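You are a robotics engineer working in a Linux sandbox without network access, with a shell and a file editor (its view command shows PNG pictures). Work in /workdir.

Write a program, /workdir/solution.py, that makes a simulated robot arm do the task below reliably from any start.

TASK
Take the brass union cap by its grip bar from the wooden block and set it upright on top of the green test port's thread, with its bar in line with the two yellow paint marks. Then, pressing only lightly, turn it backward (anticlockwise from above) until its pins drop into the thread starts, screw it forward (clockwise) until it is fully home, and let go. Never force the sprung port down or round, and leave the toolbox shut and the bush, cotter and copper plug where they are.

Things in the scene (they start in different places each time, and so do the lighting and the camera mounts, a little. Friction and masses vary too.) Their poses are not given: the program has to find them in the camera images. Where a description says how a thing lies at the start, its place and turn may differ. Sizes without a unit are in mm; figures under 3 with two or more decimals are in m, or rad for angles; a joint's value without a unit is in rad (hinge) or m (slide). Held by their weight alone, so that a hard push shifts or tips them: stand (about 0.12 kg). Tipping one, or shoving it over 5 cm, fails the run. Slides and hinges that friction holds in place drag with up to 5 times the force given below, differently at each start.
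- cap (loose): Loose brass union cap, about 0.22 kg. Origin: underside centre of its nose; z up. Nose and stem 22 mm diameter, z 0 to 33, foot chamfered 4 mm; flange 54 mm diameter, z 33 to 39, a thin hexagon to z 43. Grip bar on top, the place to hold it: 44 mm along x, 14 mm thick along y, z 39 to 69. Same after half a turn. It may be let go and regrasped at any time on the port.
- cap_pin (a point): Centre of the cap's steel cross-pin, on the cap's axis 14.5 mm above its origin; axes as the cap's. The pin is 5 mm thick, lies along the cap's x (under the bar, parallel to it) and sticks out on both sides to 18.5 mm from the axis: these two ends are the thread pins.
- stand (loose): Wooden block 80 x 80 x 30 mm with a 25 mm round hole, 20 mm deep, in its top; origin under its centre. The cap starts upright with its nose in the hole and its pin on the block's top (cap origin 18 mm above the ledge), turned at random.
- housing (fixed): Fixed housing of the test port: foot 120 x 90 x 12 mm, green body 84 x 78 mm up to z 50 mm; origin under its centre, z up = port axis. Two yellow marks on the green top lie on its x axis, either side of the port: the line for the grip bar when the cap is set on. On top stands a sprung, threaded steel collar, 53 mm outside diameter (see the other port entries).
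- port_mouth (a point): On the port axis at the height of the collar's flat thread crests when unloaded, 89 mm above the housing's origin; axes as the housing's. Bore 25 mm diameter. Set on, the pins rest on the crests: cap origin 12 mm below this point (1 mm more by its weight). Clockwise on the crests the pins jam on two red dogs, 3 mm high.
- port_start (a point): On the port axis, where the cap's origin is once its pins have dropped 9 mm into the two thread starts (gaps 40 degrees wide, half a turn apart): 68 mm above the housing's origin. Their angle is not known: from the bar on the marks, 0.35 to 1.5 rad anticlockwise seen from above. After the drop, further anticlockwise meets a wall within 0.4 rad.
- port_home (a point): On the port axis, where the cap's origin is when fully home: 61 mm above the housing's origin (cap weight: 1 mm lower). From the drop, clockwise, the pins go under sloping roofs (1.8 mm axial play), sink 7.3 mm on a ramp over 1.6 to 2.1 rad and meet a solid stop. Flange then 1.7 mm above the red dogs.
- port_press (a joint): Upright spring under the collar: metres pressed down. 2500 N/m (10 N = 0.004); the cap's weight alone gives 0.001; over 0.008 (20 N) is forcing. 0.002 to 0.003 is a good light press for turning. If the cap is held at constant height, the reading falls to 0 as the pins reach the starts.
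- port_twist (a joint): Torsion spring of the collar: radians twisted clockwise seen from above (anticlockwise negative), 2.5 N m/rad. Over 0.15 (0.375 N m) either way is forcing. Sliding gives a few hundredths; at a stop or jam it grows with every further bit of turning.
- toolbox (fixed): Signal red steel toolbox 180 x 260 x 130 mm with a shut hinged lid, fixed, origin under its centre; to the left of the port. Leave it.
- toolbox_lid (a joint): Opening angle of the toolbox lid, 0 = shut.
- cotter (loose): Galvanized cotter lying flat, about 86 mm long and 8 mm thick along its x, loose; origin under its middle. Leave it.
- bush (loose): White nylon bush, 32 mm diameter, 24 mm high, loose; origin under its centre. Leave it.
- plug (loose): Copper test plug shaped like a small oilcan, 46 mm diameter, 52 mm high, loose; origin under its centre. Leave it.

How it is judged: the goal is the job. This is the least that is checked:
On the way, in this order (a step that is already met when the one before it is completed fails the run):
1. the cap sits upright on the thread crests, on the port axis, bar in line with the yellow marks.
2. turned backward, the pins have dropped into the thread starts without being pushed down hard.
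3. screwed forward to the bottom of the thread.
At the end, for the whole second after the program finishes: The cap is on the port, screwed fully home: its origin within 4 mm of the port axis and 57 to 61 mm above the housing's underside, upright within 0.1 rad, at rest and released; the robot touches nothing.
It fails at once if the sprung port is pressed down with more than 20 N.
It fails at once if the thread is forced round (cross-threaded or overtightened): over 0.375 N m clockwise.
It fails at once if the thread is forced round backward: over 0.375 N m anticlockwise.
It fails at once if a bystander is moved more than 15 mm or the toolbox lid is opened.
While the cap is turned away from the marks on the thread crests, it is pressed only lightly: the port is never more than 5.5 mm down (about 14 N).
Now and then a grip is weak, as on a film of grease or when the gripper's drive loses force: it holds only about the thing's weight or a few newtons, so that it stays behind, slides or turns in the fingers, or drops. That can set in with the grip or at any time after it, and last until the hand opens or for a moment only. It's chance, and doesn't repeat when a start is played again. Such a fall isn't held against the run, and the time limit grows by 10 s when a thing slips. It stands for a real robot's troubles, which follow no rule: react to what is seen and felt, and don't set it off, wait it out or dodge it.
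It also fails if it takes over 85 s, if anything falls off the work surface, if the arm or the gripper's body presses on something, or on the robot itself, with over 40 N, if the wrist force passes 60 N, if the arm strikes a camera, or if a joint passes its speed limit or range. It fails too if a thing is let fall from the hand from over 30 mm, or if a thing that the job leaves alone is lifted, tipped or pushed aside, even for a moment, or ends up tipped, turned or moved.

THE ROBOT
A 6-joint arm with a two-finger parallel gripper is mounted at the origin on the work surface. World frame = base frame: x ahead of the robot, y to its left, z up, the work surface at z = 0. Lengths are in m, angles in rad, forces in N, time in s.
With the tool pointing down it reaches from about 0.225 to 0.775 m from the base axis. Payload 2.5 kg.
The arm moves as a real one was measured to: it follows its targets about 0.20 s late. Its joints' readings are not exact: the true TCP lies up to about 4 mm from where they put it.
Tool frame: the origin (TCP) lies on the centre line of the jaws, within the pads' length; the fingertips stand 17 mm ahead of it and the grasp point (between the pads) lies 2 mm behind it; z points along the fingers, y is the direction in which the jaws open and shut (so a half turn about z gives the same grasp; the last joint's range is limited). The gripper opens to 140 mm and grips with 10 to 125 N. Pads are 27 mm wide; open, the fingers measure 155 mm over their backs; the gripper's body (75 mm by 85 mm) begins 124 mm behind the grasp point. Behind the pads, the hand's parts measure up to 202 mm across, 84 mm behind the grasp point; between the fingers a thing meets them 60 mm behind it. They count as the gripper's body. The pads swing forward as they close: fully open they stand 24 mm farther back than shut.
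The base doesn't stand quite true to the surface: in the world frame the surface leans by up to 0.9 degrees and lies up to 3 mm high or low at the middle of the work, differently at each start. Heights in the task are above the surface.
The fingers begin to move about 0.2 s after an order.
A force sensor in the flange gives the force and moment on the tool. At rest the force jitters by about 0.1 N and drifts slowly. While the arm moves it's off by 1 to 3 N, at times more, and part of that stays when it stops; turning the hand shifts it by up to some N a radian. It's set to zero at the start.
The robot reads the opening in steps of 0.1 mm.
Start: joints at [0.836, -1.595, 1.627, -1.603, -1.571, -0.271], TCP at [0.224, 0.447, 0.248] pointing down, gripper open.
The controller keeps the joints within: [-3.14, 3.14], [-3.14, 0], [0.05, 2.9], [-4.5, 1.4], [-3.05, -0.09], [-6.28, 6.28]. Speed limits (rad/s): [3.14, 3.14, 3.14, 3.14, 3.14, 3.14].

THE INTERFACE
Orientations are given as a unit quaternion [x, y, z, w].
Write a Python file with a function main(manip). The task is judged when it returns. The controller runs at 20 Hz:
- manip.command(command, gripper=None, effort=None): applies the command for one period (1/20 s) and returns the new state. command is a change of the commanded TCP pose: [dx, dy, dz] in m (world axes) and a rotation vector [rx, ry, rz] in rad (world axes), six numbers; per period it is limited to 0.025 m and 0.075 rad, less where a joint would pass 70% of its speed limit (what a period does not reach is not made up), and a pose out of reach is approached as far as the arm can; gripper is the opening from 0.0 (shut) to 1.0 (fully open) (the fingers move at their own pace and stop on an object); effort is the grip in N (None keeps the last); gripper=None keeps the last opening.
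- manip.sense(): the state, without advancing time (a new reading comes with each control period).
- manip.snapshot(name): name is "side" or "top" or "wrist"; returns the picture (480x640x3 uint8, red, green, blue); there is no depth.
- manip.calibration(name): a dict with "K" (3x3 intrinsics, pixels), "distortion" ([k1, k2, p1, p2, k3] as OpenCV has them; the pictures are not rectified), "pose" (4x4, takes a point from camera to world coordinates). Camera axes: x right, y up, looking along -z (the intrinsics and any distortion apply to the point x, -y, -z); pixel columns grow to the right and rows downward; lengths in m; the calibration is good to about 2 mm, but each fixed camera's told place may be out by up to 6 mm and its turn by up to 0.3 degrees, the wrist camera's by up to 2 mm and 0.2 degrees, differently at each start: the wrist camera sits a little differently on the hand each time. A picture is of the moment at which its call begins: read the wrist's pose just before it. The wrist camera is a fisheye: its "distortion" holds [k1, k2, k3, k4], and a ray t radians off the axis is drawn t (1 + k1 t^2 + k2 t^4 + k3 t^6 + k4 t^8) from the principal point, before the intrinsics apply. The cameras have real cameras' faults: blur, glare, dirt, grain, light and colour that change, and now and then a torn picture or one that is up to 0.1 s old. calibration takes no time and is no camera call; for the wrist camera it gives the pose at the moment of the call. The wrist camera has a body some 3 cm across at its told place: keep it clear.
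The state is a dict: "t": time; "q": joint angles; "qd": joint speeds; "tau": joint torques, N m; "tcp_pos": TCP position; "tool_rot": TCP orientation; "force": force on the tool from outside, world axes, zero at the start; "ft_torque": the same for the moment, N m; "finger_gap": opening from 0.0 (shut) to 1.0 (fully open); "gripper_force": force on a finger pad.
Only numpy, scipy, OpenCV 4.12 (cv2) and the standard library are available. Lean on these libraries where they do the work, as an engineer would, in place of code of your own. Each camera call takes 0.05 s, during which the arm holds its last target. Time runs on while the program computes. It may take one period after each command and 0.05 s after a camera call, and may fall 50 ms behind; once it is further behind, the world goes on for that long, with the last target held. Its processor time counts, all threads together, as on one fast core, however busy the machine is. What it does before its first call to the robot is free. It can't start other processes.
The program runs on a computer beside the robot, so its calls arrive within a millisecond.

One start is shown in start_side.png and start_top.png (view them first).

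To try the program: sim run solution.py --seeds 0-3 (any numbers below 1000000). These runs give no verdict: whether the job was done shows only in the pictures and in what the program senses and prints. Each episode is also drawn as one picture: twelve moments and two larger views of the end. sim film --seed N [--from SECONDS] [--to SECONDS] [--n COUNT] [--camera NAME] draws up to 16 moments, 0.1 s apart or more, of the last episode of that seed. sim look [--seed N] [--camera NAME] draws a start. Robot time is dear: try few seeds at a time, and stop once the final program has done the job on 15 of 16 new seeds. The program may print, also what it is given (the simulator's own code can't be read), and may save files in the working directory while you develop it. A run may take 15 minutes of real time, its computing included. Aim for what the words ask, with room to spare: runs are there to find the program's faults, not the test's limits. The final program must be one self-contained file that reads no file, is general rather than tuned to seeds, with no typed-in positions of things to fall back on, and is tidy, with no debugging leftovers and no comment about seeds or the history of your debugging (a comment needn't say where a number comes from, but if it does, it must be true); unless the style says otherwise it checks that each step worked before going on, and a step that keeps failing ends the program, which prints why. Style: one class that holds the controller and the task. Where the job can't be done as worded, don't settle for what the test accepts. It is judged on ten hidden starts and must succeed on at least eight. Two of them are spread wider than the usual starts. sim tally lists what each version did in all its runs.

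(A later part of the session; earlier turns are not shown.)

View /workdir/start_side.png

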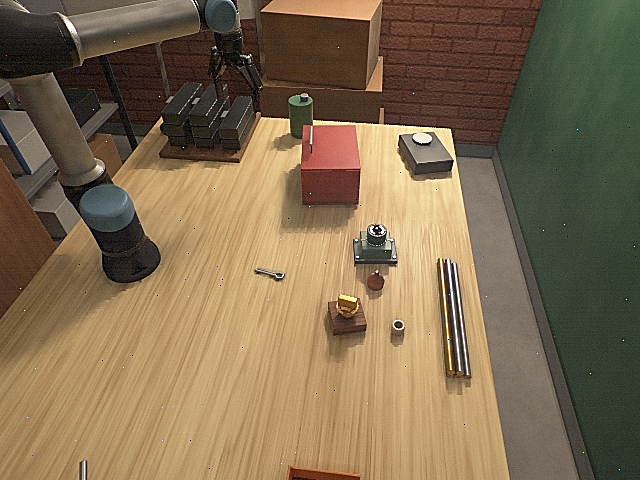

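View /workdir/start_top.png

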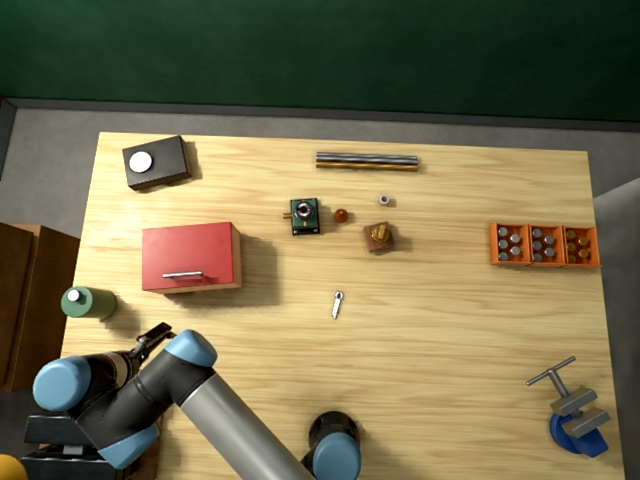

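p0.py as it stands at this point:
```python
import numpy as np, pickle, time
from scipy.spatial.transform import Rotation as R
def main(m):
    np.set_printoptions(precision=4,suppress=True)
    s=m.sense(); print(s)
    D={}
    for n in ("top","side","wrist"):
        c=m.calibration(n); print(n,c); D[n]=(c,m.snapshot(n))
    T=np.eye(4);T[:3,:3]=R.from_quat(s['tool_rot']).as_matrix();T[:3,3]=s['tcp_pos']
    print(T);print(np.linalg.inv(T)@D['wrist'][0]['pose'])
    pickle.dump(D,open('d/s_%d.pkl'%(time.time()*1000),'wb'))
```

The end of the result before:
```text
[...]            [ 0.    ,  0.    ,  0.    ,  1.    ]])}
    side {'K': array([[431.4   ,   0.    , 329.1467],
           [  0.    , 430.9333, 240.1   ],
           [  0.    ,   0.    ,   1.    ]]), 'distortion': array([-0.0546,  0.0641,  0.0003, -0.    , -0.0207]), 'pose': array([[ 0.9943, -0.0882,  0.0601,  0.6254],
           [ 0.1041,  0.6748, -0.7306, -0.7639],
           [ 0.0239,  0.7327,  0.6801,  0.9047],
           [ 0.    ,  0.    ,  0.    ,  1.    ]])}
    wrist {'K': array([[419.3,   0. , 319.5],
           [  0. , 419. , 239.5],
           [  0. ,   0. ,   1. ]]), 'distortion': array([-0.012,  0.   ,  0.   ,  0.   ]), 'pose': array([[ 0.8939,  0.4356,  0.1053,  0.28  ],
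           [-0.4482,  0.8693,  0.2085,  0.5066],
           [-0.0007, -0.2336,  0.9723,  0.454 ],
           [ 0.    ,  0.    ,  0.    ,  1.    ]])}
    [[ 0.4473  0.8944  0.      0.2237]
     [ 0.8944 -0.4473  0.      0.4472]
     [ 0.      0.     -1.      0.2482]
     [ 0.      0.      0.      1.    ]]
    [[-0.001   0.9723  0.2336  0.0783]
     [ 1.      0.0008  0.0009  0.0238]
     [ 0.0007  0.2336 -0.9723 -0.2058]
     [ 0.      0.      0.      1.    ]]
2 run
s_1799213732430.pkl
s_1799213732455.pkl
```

```bash
cd /workdir; cat > p1.py <<'E'
import numpy as np, pickle, time, cv2
from scipy.spatial.transform import Rotation as R
def down(y): return R.from_euler('z',y)*R.from_euler('x',np.pi)
def main(m):
    np.set_printoptions(precision=4,suppress=True)
    s=m.sense(); P=s['tcp_pos'].copy(); Q=R.from_quat(s['tool_rot'])
    D=[];L=[]
    def snap(n):
        s=m.sense();c=m.calibration(n);im=m.snapshot(n);D.append((n,c,im,s));return c,im
    def go(p,y,g=None):
        nonlocal P,Q
        p=np.array(p);dp=p-P;dr=(down(y)*Q.inv()).as_rotvec()
        n=int(max(np.linalg.norm(dp)/0.015,np.linalg.norm(dr)/0.045,4)*1.5)
        u=np.linspace(0,1,n+1);u=3*u*u-2*u**3
        for w in np.diff(u):
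            s=m.command(np.r_[dp*w,dr*w],g);P=P+dp*w;L.append((P,s))
        Q=down(y)
        for i in range(10): s=m.command(np.zeros(6));L.append((P,s))
        print(s['t'],s['tcp_pos']-P,(R.from_quat(s['tool_rot'])*Q.inv()).as_rotvec(),s['force'],s['ft_torque'])
    c,im=snap('top');snap('side')
    go([0.46,-0.08,0.30],0)
    c,im=snap('wrist')
    def ray(c,uv,z):
        x=cv2.fisheye.undistortPoints(np.array([[uv]],float),c['K'],c['distortion'])[0,0]
        d=c['pose'][:3,:3]@[x[0],-x[1],-1];o=c['pose'][:3,3];return o+d*(z-o[2])/d[2]
    f=cv2.GaussianBlur(im.astype(np.float32),(0,0),2)
    g=cv2.GaussianBlur(((f[...,1]-f[...,0])/(f.sum(2)+30)>0.04).astype(np.float32),(0,0),25)
    g[:90]=0
    v,u=np.unravel_index(g.argmax(),g.shape);p=ray(c,(u,v),0.05);print(p)
    if 0.4<p[0]<0.7 and abs(p[1])<0.25:
      for y in (0,1.57,-1.57):
        go([p[0],p[1],0.19],y);snap('wrist')
    pickle.dump((D,L),open('d/a_%d.pkl'%(time.time()*1000),'wb'))
E
sim run p1.py --seeds 1-3; python3 -c "
import cv2,numpy as np,pickle,glob
rows=[]
for f in sorted(glob.glob('d/a_*')):
    D,L=pickle.load(open(f,'rb'));I=[d[2] for d in D[2:]];I+=[I[0]*0]*4;rows.append(np.hstack(I[:3]))
cv2.imwrite('m.png',np.vstack(rows)[...,::-1])"
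```

View /workdir/m.png

```text
seed 1: ran (15.65 s)
  peaks (forces smoothed over 0.04 s; joint_speed as a share of its limit): {'wrist_N': 0.93, 'joint_speed': 0.29}
  printed:
    3.5 [-0.      0.0001 -0.    ] [0.     0.     0.0002] [-6.0916  0.2759 -0.0719] [ 0.0023  0.0285 -0.0431]
    [0.6075 0.1235 0.05  ]
    5.4 [-0.0001 -0.0001  0.0001] [-0.  0.  0.] [-6.0649 -0.6132  0.3867] [-0.0138  0.0289 -0.0412]
    8.55 [0. 0. 0.] [ 0.     -0.     -0.0003] [1.4688 2.0183 0.4752] [ 0.0155  0.0071 -0.0096]
    14.3 [ 0. -0. -0.] [-0.      0.      0.0002] [-8.5951  7.1139  0.0388] [ 0.0416  0.0546 -0.1642]
seed 2: ran (15.45 s)
  peaks (forces smoothed over 0.04 s; joint_speed as a share of its limit): {'wrist_N': 1.05, 'joint_speed': 0.29}
  printed:
    3.5 [-0.      0.0001 -0.    ] [0.     0.     0.0002] [-1.6568 -1.0893  0.1818] [ 0.0099  0.0077 -0.0354]
    [0.5496 0.1121 0.05  ]
    5.2 [-0.0001 -0.0002  0.0001] [0. 0. 0.] [-1.8984 -1.3965 -0.0804] [ 0.0194 -0.0176 -0.0242]
    8.35 [-0.  0. -0.] [-0.     -0.     -0.0003] [0.1565 0.4649 0.4756] [ 0.0161 -0.0092  0.0048]
    14.1 [ 0. -0. -0.] [-0.     -0.      0.0002] [-3.575   0.4259 -0.0725] [ 0.0108 -0.0096 -0.    ]
seed 3: ran (15.4 s)
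  peaks (forces smoothed over 0.04 s; joint_speed as a share of its limit): {'wrist_N': 1.04, 'joint_speed': 0.29}
  printed:
    3.5 [-0.      0.0001 -0.    ] [-0.     -0.      0.0002] [ 0.0522 -1.6934 -0.5387] [-0.022   0.0274 -0.0151]
    [0.5383 0.0993 0.05  ]
    5.15 [-0.0001 -0.0002  0.0001] [0. 0. 0.] [ 0.4065 -2.2324 -0.4568] [-0.0126  0.0005 -0.0206]
    8.3 [ 0. -0. -0.] [-0.     -0.     -0.0003] [-0.9404 -0.1955 -0.1213] [0.0003 0.0313 0.0082]
    14.05 [ 0. -0. -0.] [-0.      0.      0.0002] [-1.7446 -3.2144 -0.0808] [-0.0305  0.0456 -0.0161]
seed 1 drawn, picture: /workdir/pics/film_5_1.png
seed 2 drawn, picture: /workdir/pics/film_5_2.png
seed 3 drawn, picture: /workdir/pics/film_5_3.png
3 run
```

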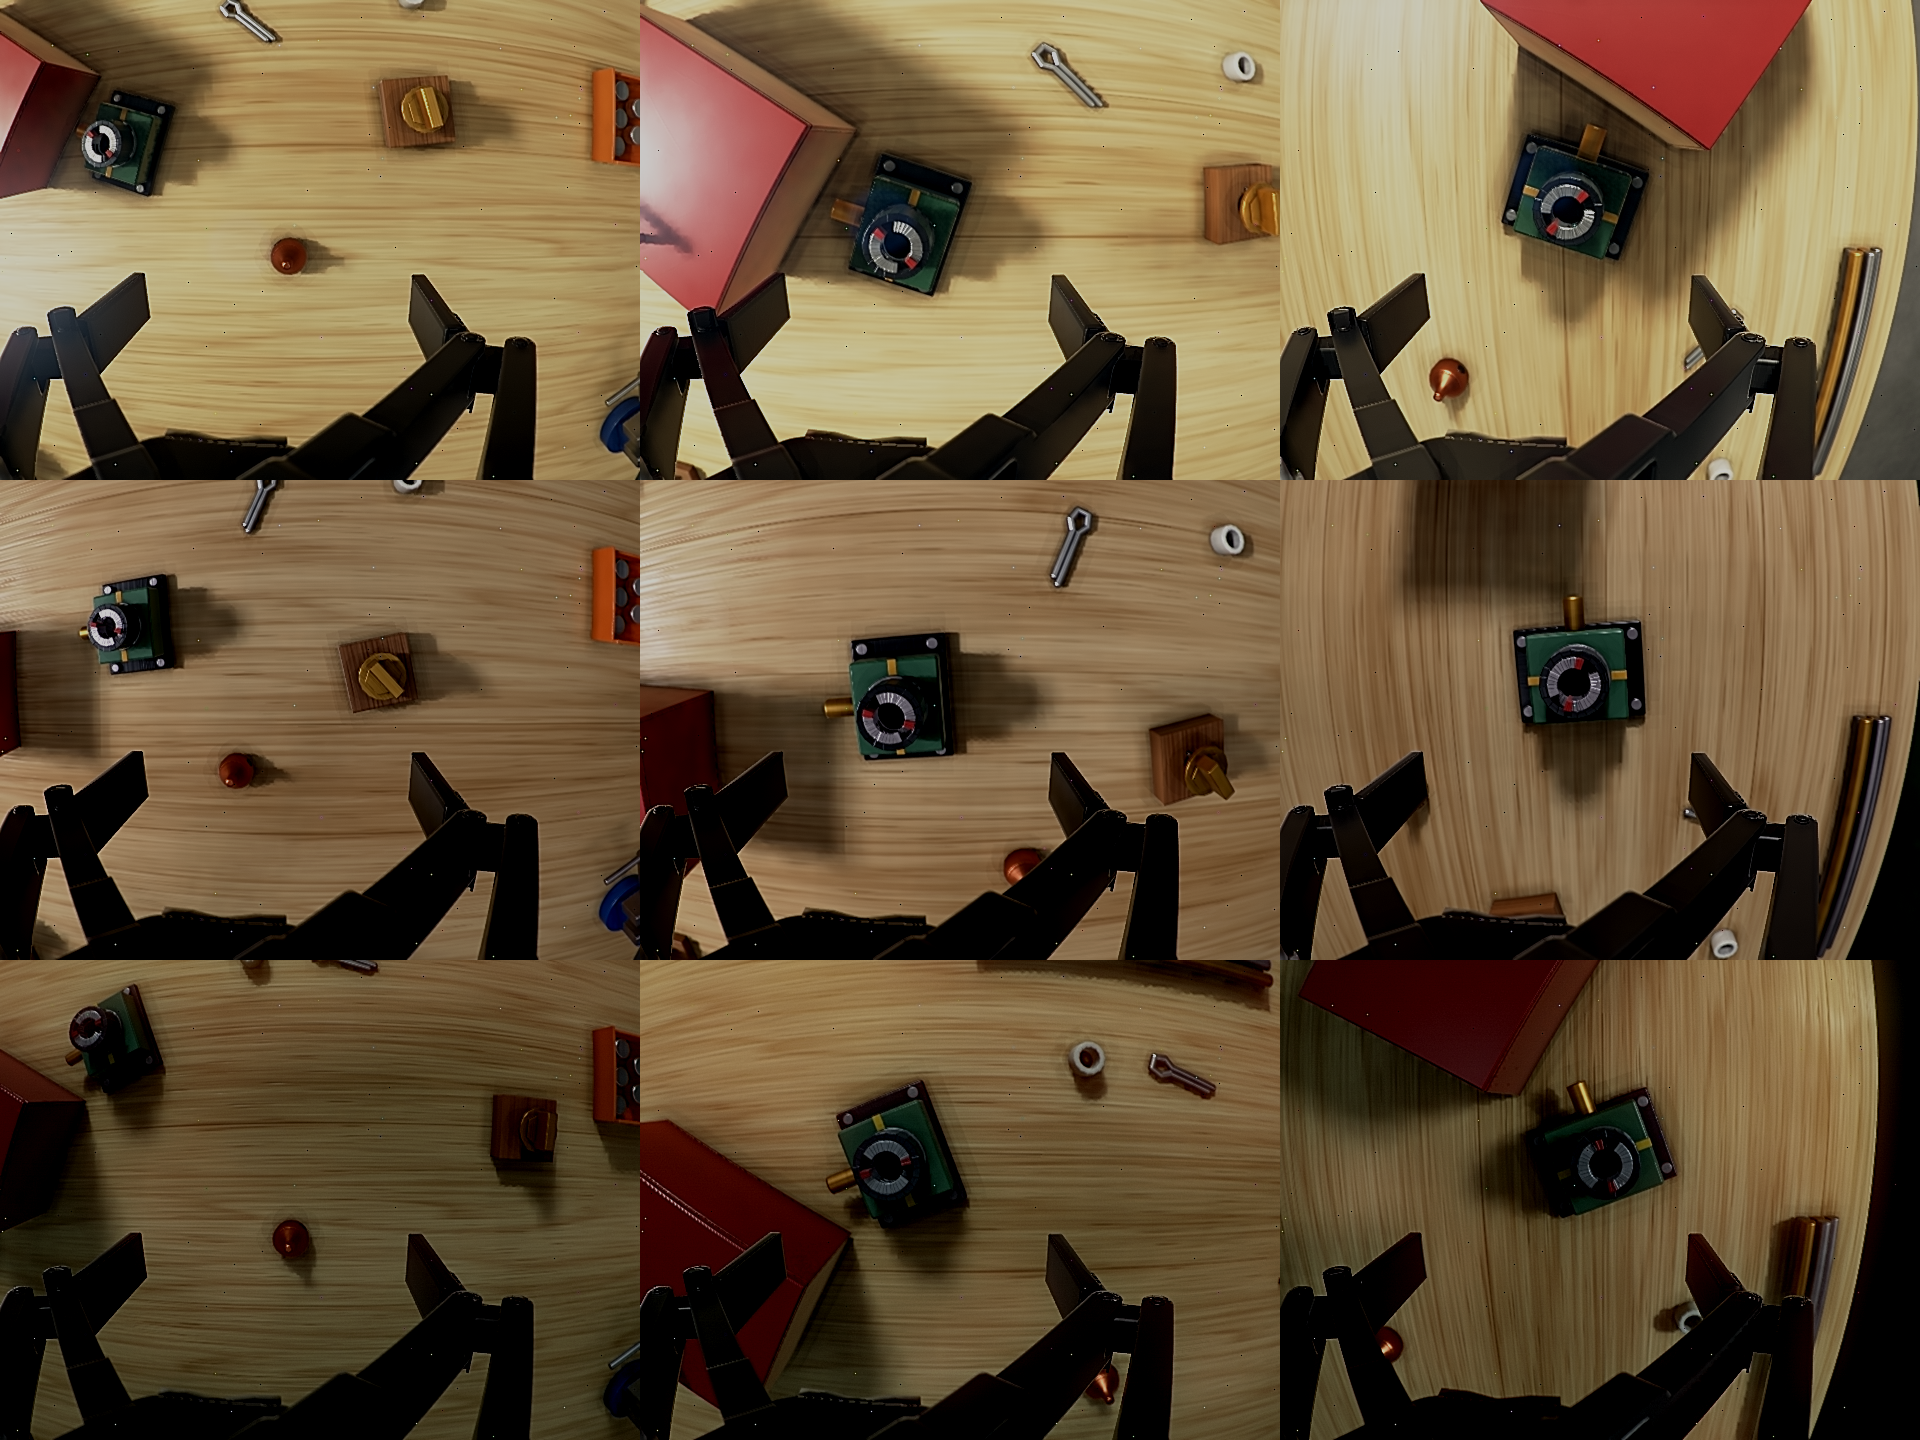

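```bash
cd /workdir; cat > v.py <<'E'
import cv2,numpy as np,pickle,glob
def project(c,P):
    T=c['pose'];X=(P-T[:3,3])@T[:3,:3]*[1,-1,-1]
    d=c['distortion'];K=c['K']
    if len(d)==4:
        r=np.hypot(X[...,0],X[...,1])+1e-12;t=np.arctan2(r,X[...,2]);s=t*(1+d[0]*t*t)/r
        x,y=X[...,0]*s,X[...,1]*s
    else:
        x,y=X[...,0]/X[...,2],X[...,1]/X[...,2];r2=x*x+y*y;s=1+d[0]*r2+d[1]*r2**2+d[4]*r2**3;x,y=x*s,y*s
    return np.stack([K[0,0]*x+K[0,2],K[1,1]*y+K[1,2]],-1)
def rect(c,im,p,half,res):
    a=np.arange(-half,half,res);X,Y=np.meshgrid(p[0]+a,p[1]-a);uv=project(c,np.stack([X,Y,X*0+p[2]],-1)).astype(np.float32)
    return cv2.remap(im,uv[...,0],uv[...,1],cv2.INTER_CUBIC)
E
python3 -c "
from v import *
rows=[]
np.set_printoptions(precision=3,suppress=True,linewidth=200)
for f in sorted(glob.glob('d/a_*')):
    D,L=pickle.load(open(f,'rb'));p=D[3][3]['tcp_pos'].copy();p[2]=0.089
    I=[rect(d[1],d[2],p,0.08,0.16/450)[:450,:450] for d in D[3:]]
    I.append(rect(D[0][1],D[0][2],[0.55,0,0.04],0.45,0.002)[:450,:450])
    rows.append(np.hstack([(255*(i/255.)**0.7).astype('u1') for i in I]))
cv2.imwrite('m.png',np.vstack(rows)[...,::-1])
for P,s in L[::4]: print(round(s['t'],2),s['q'][5].round(2),(s['tcp_pos']-P)*1000,s['force'],s['ft_torque'])
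"
```

View /workdir/m.png

```text
0.15 -0.27 [-0.203  0.462 -0.046] [0.067 0.038 0.016] [ 0.006 -0.01  -0.015]
0.35 -0.27 [-4.057  9.02  -0.912] [-0.179  0.923  0.247] [ 0.057  0.024 -0.006]
0.55 -0.27 [-9.097 20.444 -2.031] [-0.149  1.551  0.442] [0.061 0.029 0.008]
0.75 -0.27 [-13.445  30.654  -2.942] [-0.384  1.26  -1.593] [ 0.051  0.007 -0.   ]
0.95 -0.28 [-16.846  38.96   -3.669] [-0.794  0.553 -0.117] [0.049 0.027 0.022]
1.15 -0.3 [-19.336  45.306  -4.239] [-2.416 -0.46  -1.467] [0.025 0.019 0.023]
1.35 -0.33 [-20.984  49.695  -4.678] [-1.998 -0.224  0.353] [ 0.014  0.015 -0.01 ]
1.55 -0.37 [-21.834  52.172  -4.945] [-2.533  0.303  0.061] [0.024 0.029 0.004]
1.75 -0.41 [-21.948  52.693  -5.06 ] [-3.517 -0.178 -0.698] [-0.017  0.022  0.008]
1.95 -0.45 [-21.275  51.198  -4.944] [-2.442  0.13  -0.671] [-0.012  0.024  0.012]
2.15 -0.48 [-19.822  47.58   -4.533] [-3.919  0.815 -0.515] [-0.009  0.023 -0.001]
2.35 -0.49 [-17.514  41.819  -3.931] [-4.537 -0.165  0.439] [-0.017  0.03  -0.003]
2.55 -0.49 [-14.356  33.957  -3.17 ] [-5.148 -0.154 -0.584] [-0.04   0.013 -0.009]
2.75 -0.48 [-10.26   24.038  -2.258] [-5.371 -0.782  0.953] [-0.036  0.008 -0.032]
2.95 -0.47 [-5.216 12.143 -1.179] [-6.589 -0.723  0.235] [-0.05   0.006 -0.026]
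3.15 -0.46 [-1.041  2.409 -0.249] [-5.618  0.001  0.122] [-0.034  0.026 -0.024]
3.35 -0.46 [-0.146  0.34  -0.052] [-6.284 -0.313  0.019] [ 0.002  0.037 -0.028]
3.6 -0.46 [-0.601 -0.791  0.436] [-6.021  0.201 -0.225] [ 0.018  0.044 -0.021]
3.8 -0.45 [-10.688 -14.92    8.094] [-6.105 -0.897  0.296] [-0.082  0.114 -0.037]
4.0 -0.4 [-21.9   -30.966  16.713] [-6.811 -0.839 -0.298] [-0.059  0.101 -0.039]
4.2 -0.32 [-28.539 -40.984  22.037] [-6.591 -1.549  0.35 ] [-0.036  0.061 -0.049]
4.4 -0.22 [-29.878 -43.383  23.345] [-6.295 -0.368  1.538] [-0.004  0.038 -0.027]
4.6 -0.13 [-25.931 -37.773  20.378] [-4.959 -0.982  1.002] [ 0.031  0.012 -0.055]
4.8 -0.07 [-16.667 -24.194  13.04 ] [-5.584 -0.136  0.406] [ 0.079 -0.011 -0.032]
5.0 -0.03 [-4.412 -6.325  3.261] [-6.183 -0.572  0.272] [ 0.076 -0.013 -0.036]
5.2 -0.02 [-0.685 -0.933  0.433] [-5.972 -0.294  0.326] [ 0.024  0.021 -0.036]
5.4 -0.02 [-0.098 -0.132  0.052] [-6.065 -0.613  0.387] [-0.014  0.029 -0.041]
5.65 -0.02 [-0.007 -0.01   0.001] [-6.197 -0.539  0.136] [ 0.     0.017 -0.052]
5.85 -0.05 [ 0.    -0.003  0.001] [-6.03  -0.868  0.146] [ 0.002  0.024 -0.04 ]
6.05 -0.13 [ 0.001 -0.003 -0.006] [-5.142 -1.251  0.6  ] [-0.007  0.027 -0.032]
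6.25 -0.24 [ 0.001 -0.003 -0.006] [-5.011 -0.538  0.606] [ 0.004  0.043 -0.038]
6.45 -0.38 [ 0.001 -0.003 -0.006] [-3.711 -1.264 -0.139] [-0.014  0.033 -0.016]
6.65 -0.54 [ 0.001 -0.003 -0.006] [-3.178 -1.481  0.264] [-0.007  0.011 -0.005]
6.85 -0.72 [ 0.001 -0.003 -0.006] [-2.286 -0.618 -0.365] [0.014 0.027 0.005]
7.05 -0.9 [ 0.001 -0.003 -0.006] [-0.642 -0.898 -0.369] [-0.008  0.001  0.007]
7.25 -1.07 [ 0.    -0.003  0.001] [-0.691 -0.451 -0.099] [-0.003  0.016  0.019]
7.45 -1.23 [ 0.    -0.003  0.001] [0.419 0.445 0.658] [0.016 0.006 0.007]
7.65 -1.37 [ 0.001  0.001 -0.006] [0.852 0.236 0.293] [ 0.007  0.008 -0.008]
7.85 -1.48 [ 0.001 -0.003 -0.006] [0.788 1.825 0.139] [0.01  0.003 0.003]
8.05 -1.55 [ 0.001  0.001 -0.006] [1.126 2.076 0.101] [ 0.023 -0.006 -0.012]
8.25 -1.58 [ 0.001 -0.003 -0.006] [1.359 2.017 0.215] [ 0.031  0.006 -0.011]
8.45 -1.59 [ 0.001 -0.003 -0.006] [1.553 1.991 0.182] [ 0.021  0.004 -0.023]
8.7 -1.59 [ 0.001 -0.003 -0.006] [1.308 1.964 0.373] [ 0.016 -0.013 -0.019]
8.9 -1.58 [ 0.    -0.003  0.001] [1.239 1.826 0.471] [ 0.024  0.    -0.009]
9.1 -1.55 [ 0.001  0.001 -0.006] [1.373 1.395 0.142] [ 0.018  0.008 -0.002]
9.3 -1.5 [ 0.001  0.001 -0.006] [1.447 1.995 0.251] [ 0.028 -0.008 -0.005]
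9.5 -1.43 [ 0.001 -0.003 -0.006] [ 1.104  1.043 -0.008] [ 0.011 -0.001  0.002]
9.7 -1.33 [ 0.001 -0.003 -0.006] [1.007 0.72  0.578] [-0.003 -0.005 -0.002]
9.9 -1.22 [ 0.    -0.003  0.001] [-0.025  0.146 -0.013] [0.01  0.007 0.019]
10.1 -1.09 [ 0.001 -0.003 -0.006] [ 0.279 -0.244  0.151] [-0.005  0.006 -0.011]
10.3 -0.95 [ 0.001 -0.003 -0.006] [-0.064 -1.132  0.176] [-0.006  0.02  -0.005]
10.5 -0.79 [ 0.001 -0.003 -0.006] [-1.225 -0.907  0.018] [-0.017  0.009  0.006]
10.7 -0.63 [ 0.001 -0.003 -0.006] [-2.807 -1.387  0.502] [ 0.01   0.038 -0.004]
10.9 -0.46 [ 0.001  0.001 -0.006] [-3.592 -1.039  0.624] [ 0.001  0.028 -0.016]
11.1 -0.28 [ 0.001 -0.003 -0.006] [-5.009 -1.235  0.266] [-0.007  0.02  -0.015]
11.3 -0.1 [0.    0.001 0.001] [-5.881 -0.423  0.187] [-0.004  0.02  -0.031]
11.5 0.08 [ 0.001 -0.003 -0.006] [-6.64  -0.604 -0.066] [-0.004  0.03  -0.044]
11.7 0.26 [ 0.001 -0.003 -0.006] [-7.809  0.097 -0.535] [ 0.005  0.049 -0.053]
11.9 0.43 [ 0.001 -0.003 -0.006] [-8.173  1.269  0.949] [ 0.015  0.053 -0.09 ]
12.1 0.61 [ 0.    -0.003  0.001] [-7.833  2.21  -0.714] [ 0.011  0.054 -0.093]
12.3 0.77 [ 0.001 -0.003 -0.006] [-8.513  2.581  0.741] [ 0.011  0.06  -0.115]
12.5 0.92 [ 0.001 -0.003 -0.006] [-9.576  3.624  0.965] [ 0.025  0.05  -0.133]
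12.7 1.06 [ 0.001 -0.003 -0.006] [-9.545  4.167  1.118] [ 0.028  0.039 -0.132]
12.9 1.19 [ 0.001 -0.003 -0.006] [-8.154  5.249  0.166] [ 0.032  0.054 -0.139]
13.1 1.3 [ 0.    -0.003  0.001] [-9.378  5.988  0.225] [ 0.028  0.06  -0.156]
13.3 1.4 [ 0.001 -0.003 -0.006] [-8.709  6.641  0.433] [ 0.032  0.065 -0.167]
13.5 1.47 [ 0.001 -0.003 -0.006] [-9.06   6.679  0.448] [ 0.016  0.074 -0.174]
13.7 1.52 [0.    0.001 0.001] [-8.787  6.732 -0.308] [ 0.035  0.056 -0.168]
13.9 1.55 [ 0.001  0.001 -0.006] [-8.649  7.173 -0.111] [ 0.04   0.054 -0.173]
14.1 1.55 [ 0.001  0.001 -0.006] [-8.879  7.24   0.054] [ 0.049  0.048 -0.183]
14.3 1.55 [ 0.001 -0.003 -0.006] [-8.595  7.114  0.039] [ 0.042  0.055 -0.164]
```

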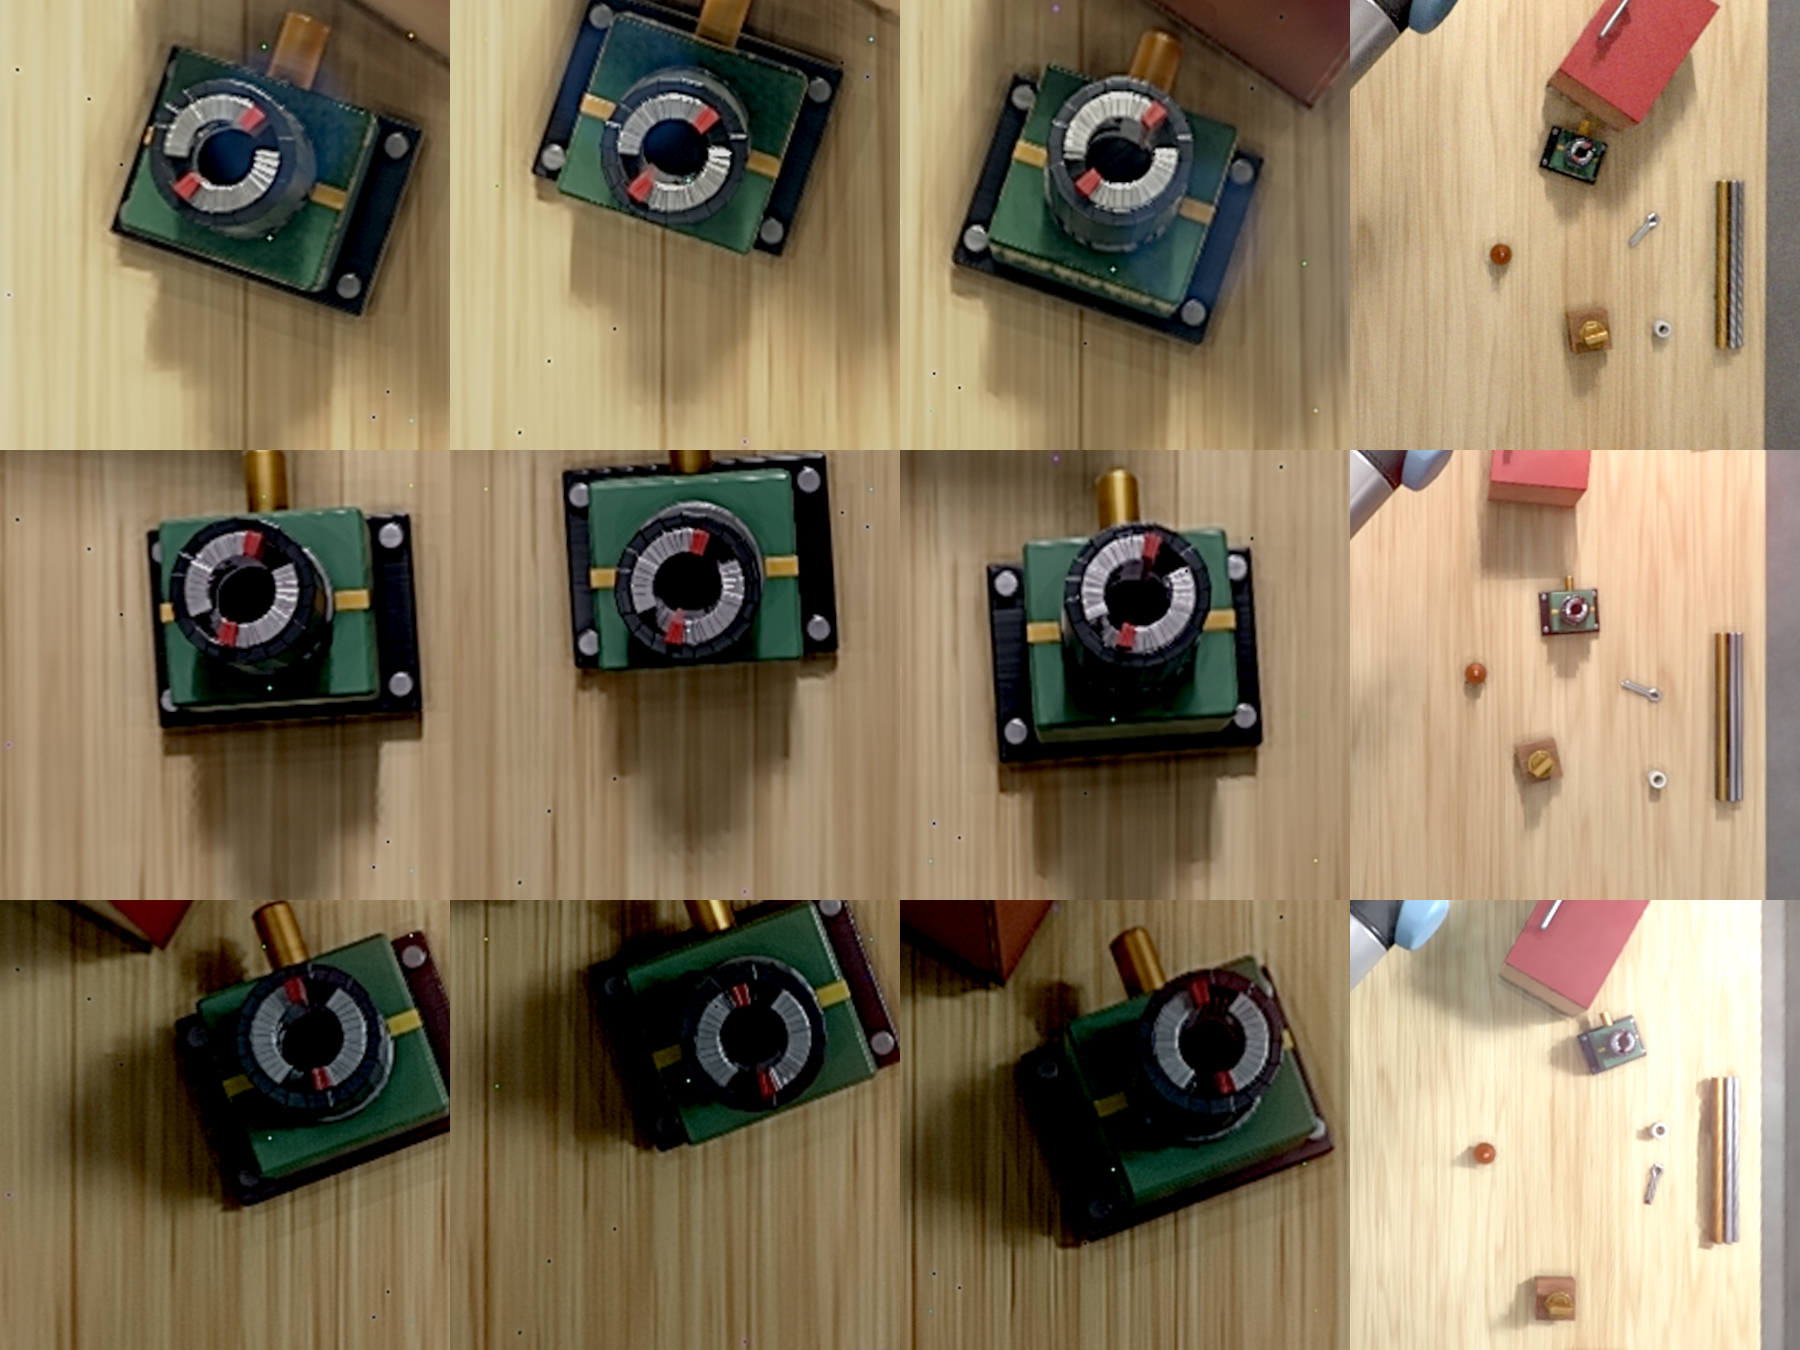

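```bash
cd /workdir; cat > p0.py <<'E'
import numpy as np, pickle, time
def main(m):
    D={}
    for n in ("top","side"):
        c=m.calibration(n); D[n]=(c,m.snapshot(n))
    pickle.dump(D,open('d/s_%d.pkl'%(time.time()*1000),'wb'))
E
sim run p0.py --seeds 4-21 | tail -1;python3 -c "
from v import *
I=[]
for f in sorted(glob.glob('d/s_*')):
    D=pickle.load(open(f,'rb'));c,im=D['top']
    I.append(np.rot90(rect(c,im,[0.55,0,0.04],0.6,0.003)[:400,80:320]))
cv2.imwrite('m.png',np.vstack([np.hstack(I[i:i+4]) for i in range(0,20,4)])[...,::-1])"
```

View /workdir/m.png

```text
18 run
```

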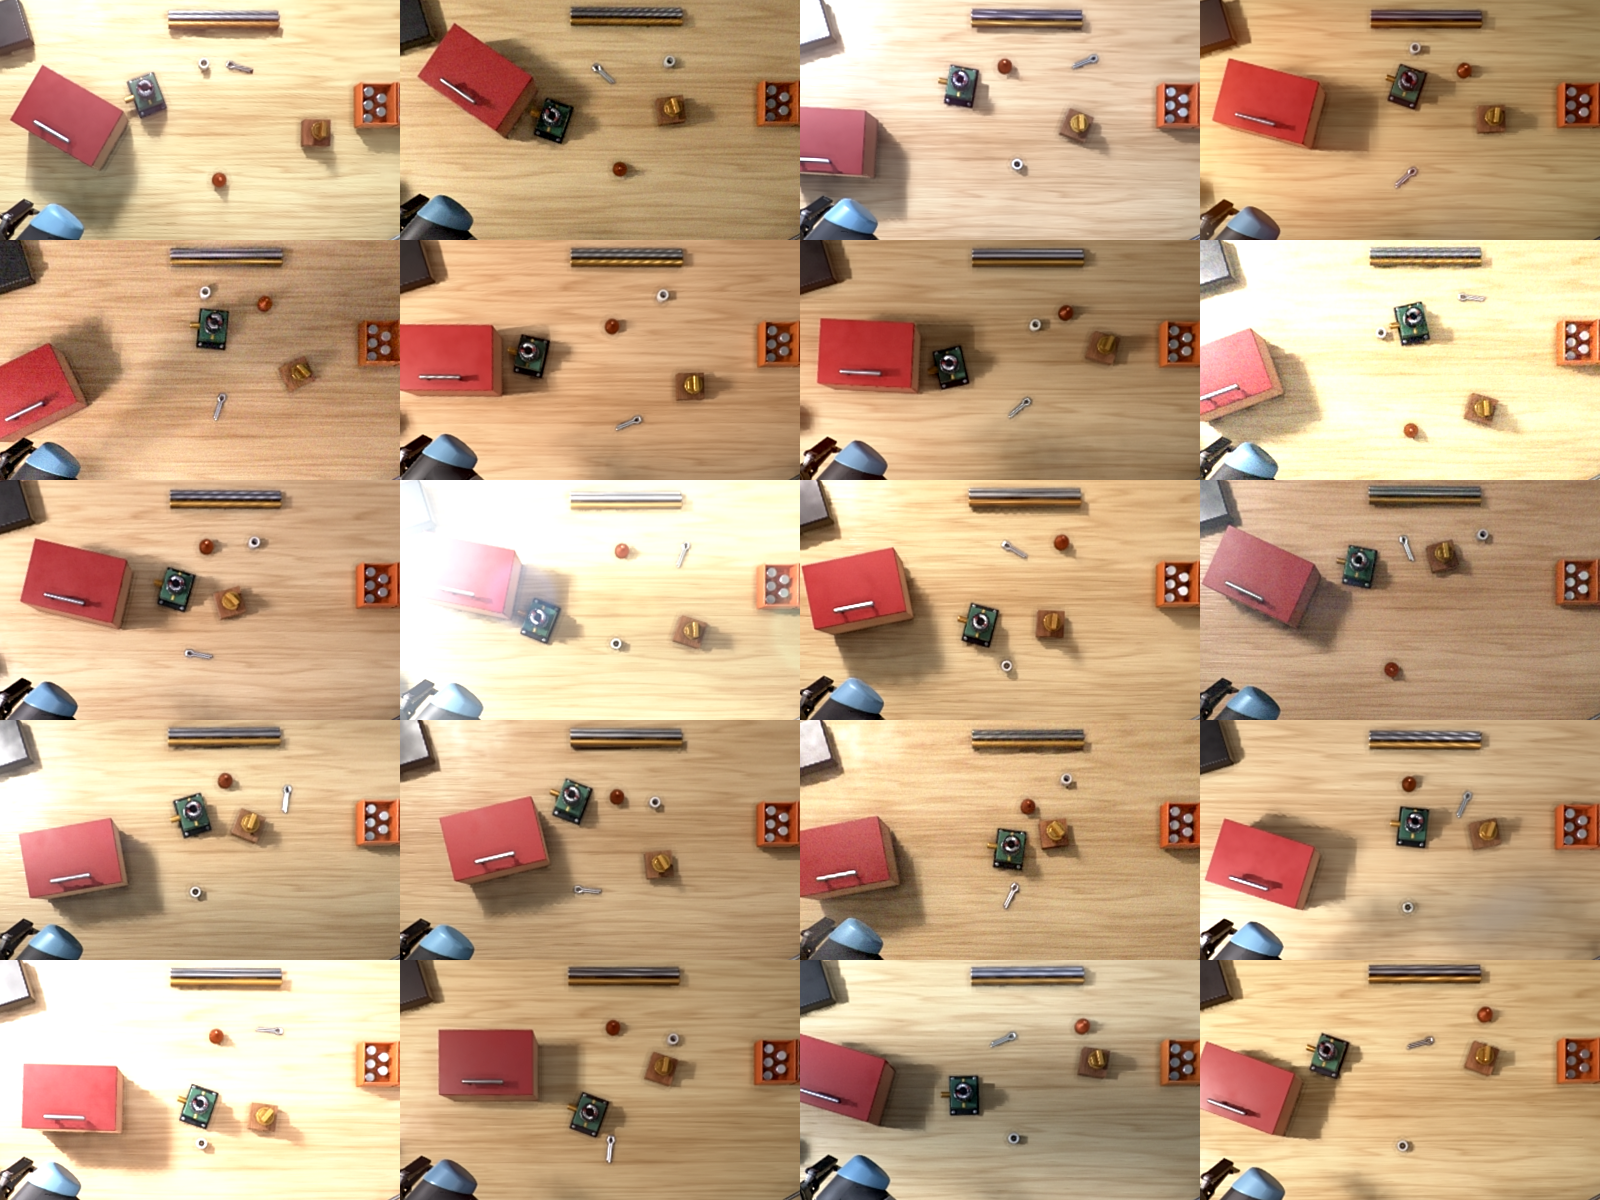

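```bash
cd /workdir; cat > co.py <<'E'
from v import *
import time
def disc(r0,r1,res):
    n=int(r1/res)+1;a=np.arange(-n,n+1)*res;r=np.hypot(*np.meshgrid(a,a));k=((r>=r0)&(r<=r1)).astype(np.float32);return k/k.sum()
def coarse(c,im):
    res=0.004
    xs=np.arange(0.15,0.92,res);ys=np.arange(-0.65,0.65,res);X,Y=np.meshgrid(xs,ys)
    uv=project(c,np.stack([X,Y,X*0+0.05],-1)).astype(np.float32)
    I=cv2.remap(cv2.GaussianBlur(im,(0,0),0.7),uv[...,0],uv[...,1],cv2.INTER_LINEAR,borderMode=cv2.BORDER_REPLICATE)
    L=np.log(I+12.,dtype=np.float32)-np.log(cv2.medianBlur(I,61)+12.,dtype=np.float32)
    r,g,b=L.transpose(2,0,1)
    f=lambda a,r0,r1:cv2.filter2D(a,-1,disc(r0,r1,res))
    cs=lambda a,r0,r1,r2,r3:np.maximum(f(a,r0,r1)-f(a,r2,r3),0)
    reach=(np.hypot(X,Y)>0.25)&(np.hypot(X,Y)<0.79)&(X>0.25)
    green=np.clip(g-r,0,None)
    port=cs(green,0.025,0.045,0.07,0.09)*cs(-r,0,0.05,0.07,0.09)*np.clip(f(g-b,0.025,0.045)+0.6,0,0.3)*reach
    brass=np.clip(g-b-0.5*np.abs(r-g),0,None)
    cap=cs(brass,0,0.025,0.04,0.06)*cs(-g,0.025,0.042,0.06,0.08)*reach
    out=[]
    for s in(port,cap):
        s=s.copy();i=s.argmax();p=np.array([X.flat[i],Y.flat[i]]);v=s.flat[i];s[np.hypot(X-p[0],Y-p[1])<0.07]=0;j=s.argmax()
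        out.append((p,v,s.max()/v,np.array([X.flat[j],Y.flat[j]])))
    return out
if __name__=='__main__':
  np.set_printoptions(precision=3,suppress=True);I=[]
  for f in sorted(glob.glob('d/s_*')):
    D=pickle.load(open(f,'rb'));c,im=D['top'];t=time.time();o=coarse(c,im);print(*[f'{p} {v:.3f} {r:.2f} {q} |' for p,v,r,q in o],round(time.time()-t,3))
    a=rect(c,im,[0.55,0,0.05],0.6,0.003)
    for (p,*_),col in zip(o,[(0,255,0),(0,0,255)]): cv2.circle(a,(int((p[0]+0.05)/.003),int((0.6-p[1])/.003)),3,col,-1)
    I.append(np.rot90(a[:400,80:320]))
  cv2.imwrite('m.png',np.vstack([np.hstack(I[i:i+4]) for i in range(0,20,4)])[...,::-1])
E
python3 co.py
```

View /workdir/m.png

```text
[0.626 0.162] 0.010 0.69 [0.482 0.45 ] | [ 0.51  -0.354] 0.118 0.06 [ 0.59  -0.474] | 0.045
[0.542 0.142] 0.072 0.67 [0.25  0.438] | [ 0.578 -0.218] 0.220 0.22 [ 0.41  -0.066] | 0.032
[0.654 0.118] 0.037 0.42 [0.25  0.414] | [ 0.534 -0.234] 0.160 0.09 [0.506 0.382] | 0.031
[ 0.65  -0.022] 0.030 0.30 [0.506 0.234] | [ 0.554 -0.278] 0.236 0.92 [0.27  0.534] | 0.032
[ 0.642 -0.038] 0.098 0.21 [0.282 0.514] | [ 0.51  -0.294] 0.214 0.39 [0.254 0.542] | 0.032
[0.562 0.206] 0.038 0.53 [0.506 0.25 ] | [ 0.47  -0.274] 0.285 0.15 [ 0.63  -0.046] | 0.032
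[0.506 0.21 ] 0.039 0.86 [0.526 0.142] | [ 0.59  -0.314] 0.240 0.44 [0.258 0.522] | 0.031
[ 0.658 -0.034] 0.042 0.14 [0.25 0.41] | [ 0.402 -0.246] 0.170 0.06 [0.394 0.526] | 0.032
[0.578 0.074] 0.076 0.20 [0.25  0.426] | [ 0.542 -0.094] 0.194 0.32 [0.254 0.546] | 0.032
[0.486 0.182] 0.018 0.27 [0.25  0.398] | [ 0.454 -0.27 ] 0.040 0.07 [ 0.686 -0.098] | 0.032
[0.474 0.062] 0.090 0.28 [0.25  0.398] | [ 0.474 -0.154] 0.218 0.17 [ 0.698 -0.178] | 0.032
[0.646 0.118] 0.112 0.15 [0.25  0.406] | [ 0.682 -0.13 ] 0.196 0.04 [ 0.554 -0.562] | 0.031
[0.618 0.022] 0.068 0.34 [0.506 0.202] | [ 0.594 -0.15 ] 0.117 0.17 [0.25 0.53] | 0.031
[0.662 0.082] 0.064 0.41 [0.394 0.322] | [ 0.474 -0.182] 0.193 0.11 [ 0.534 -0.55 ] | 0.032
[ 0.522 -0.03 ] 0.078 0.25 [0.25  0.402] | [ 0.566 -0.166] 0.170 0.13 [ 0.526 -0.546] | 0.032
[ 0.586 -0.038] 0.099 0.20 [0.406 0.246] | [ 0.57  -0.258] 0.190 0.42 [0.258 0.53 ] | 0.033
[0.47  0.002] 0.037 0.23 [0.398 0.406] | [ 0.438 -0.19 ] 0.112 0.26 [0.27  0.526] | 0.032
[0.446 0.034] 0.073 0.17 [0.25 0.43] | [ 0.582 -0.186] 0.238 0.15 [0.254 0.55 ] | 0.033
[0.502 0.11 ] 0.147 0.30 [0.254 0.39 ] | [ 0.602 -0.286] 0.180 0.51 [0.262 0.518] | 0.032
[0.622 0.214] 0.051 0.45 [0.43 0.31] | [ 0.614 -0.25 ] 0.232 0.09 [0.41  0.342] | 0.033
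```

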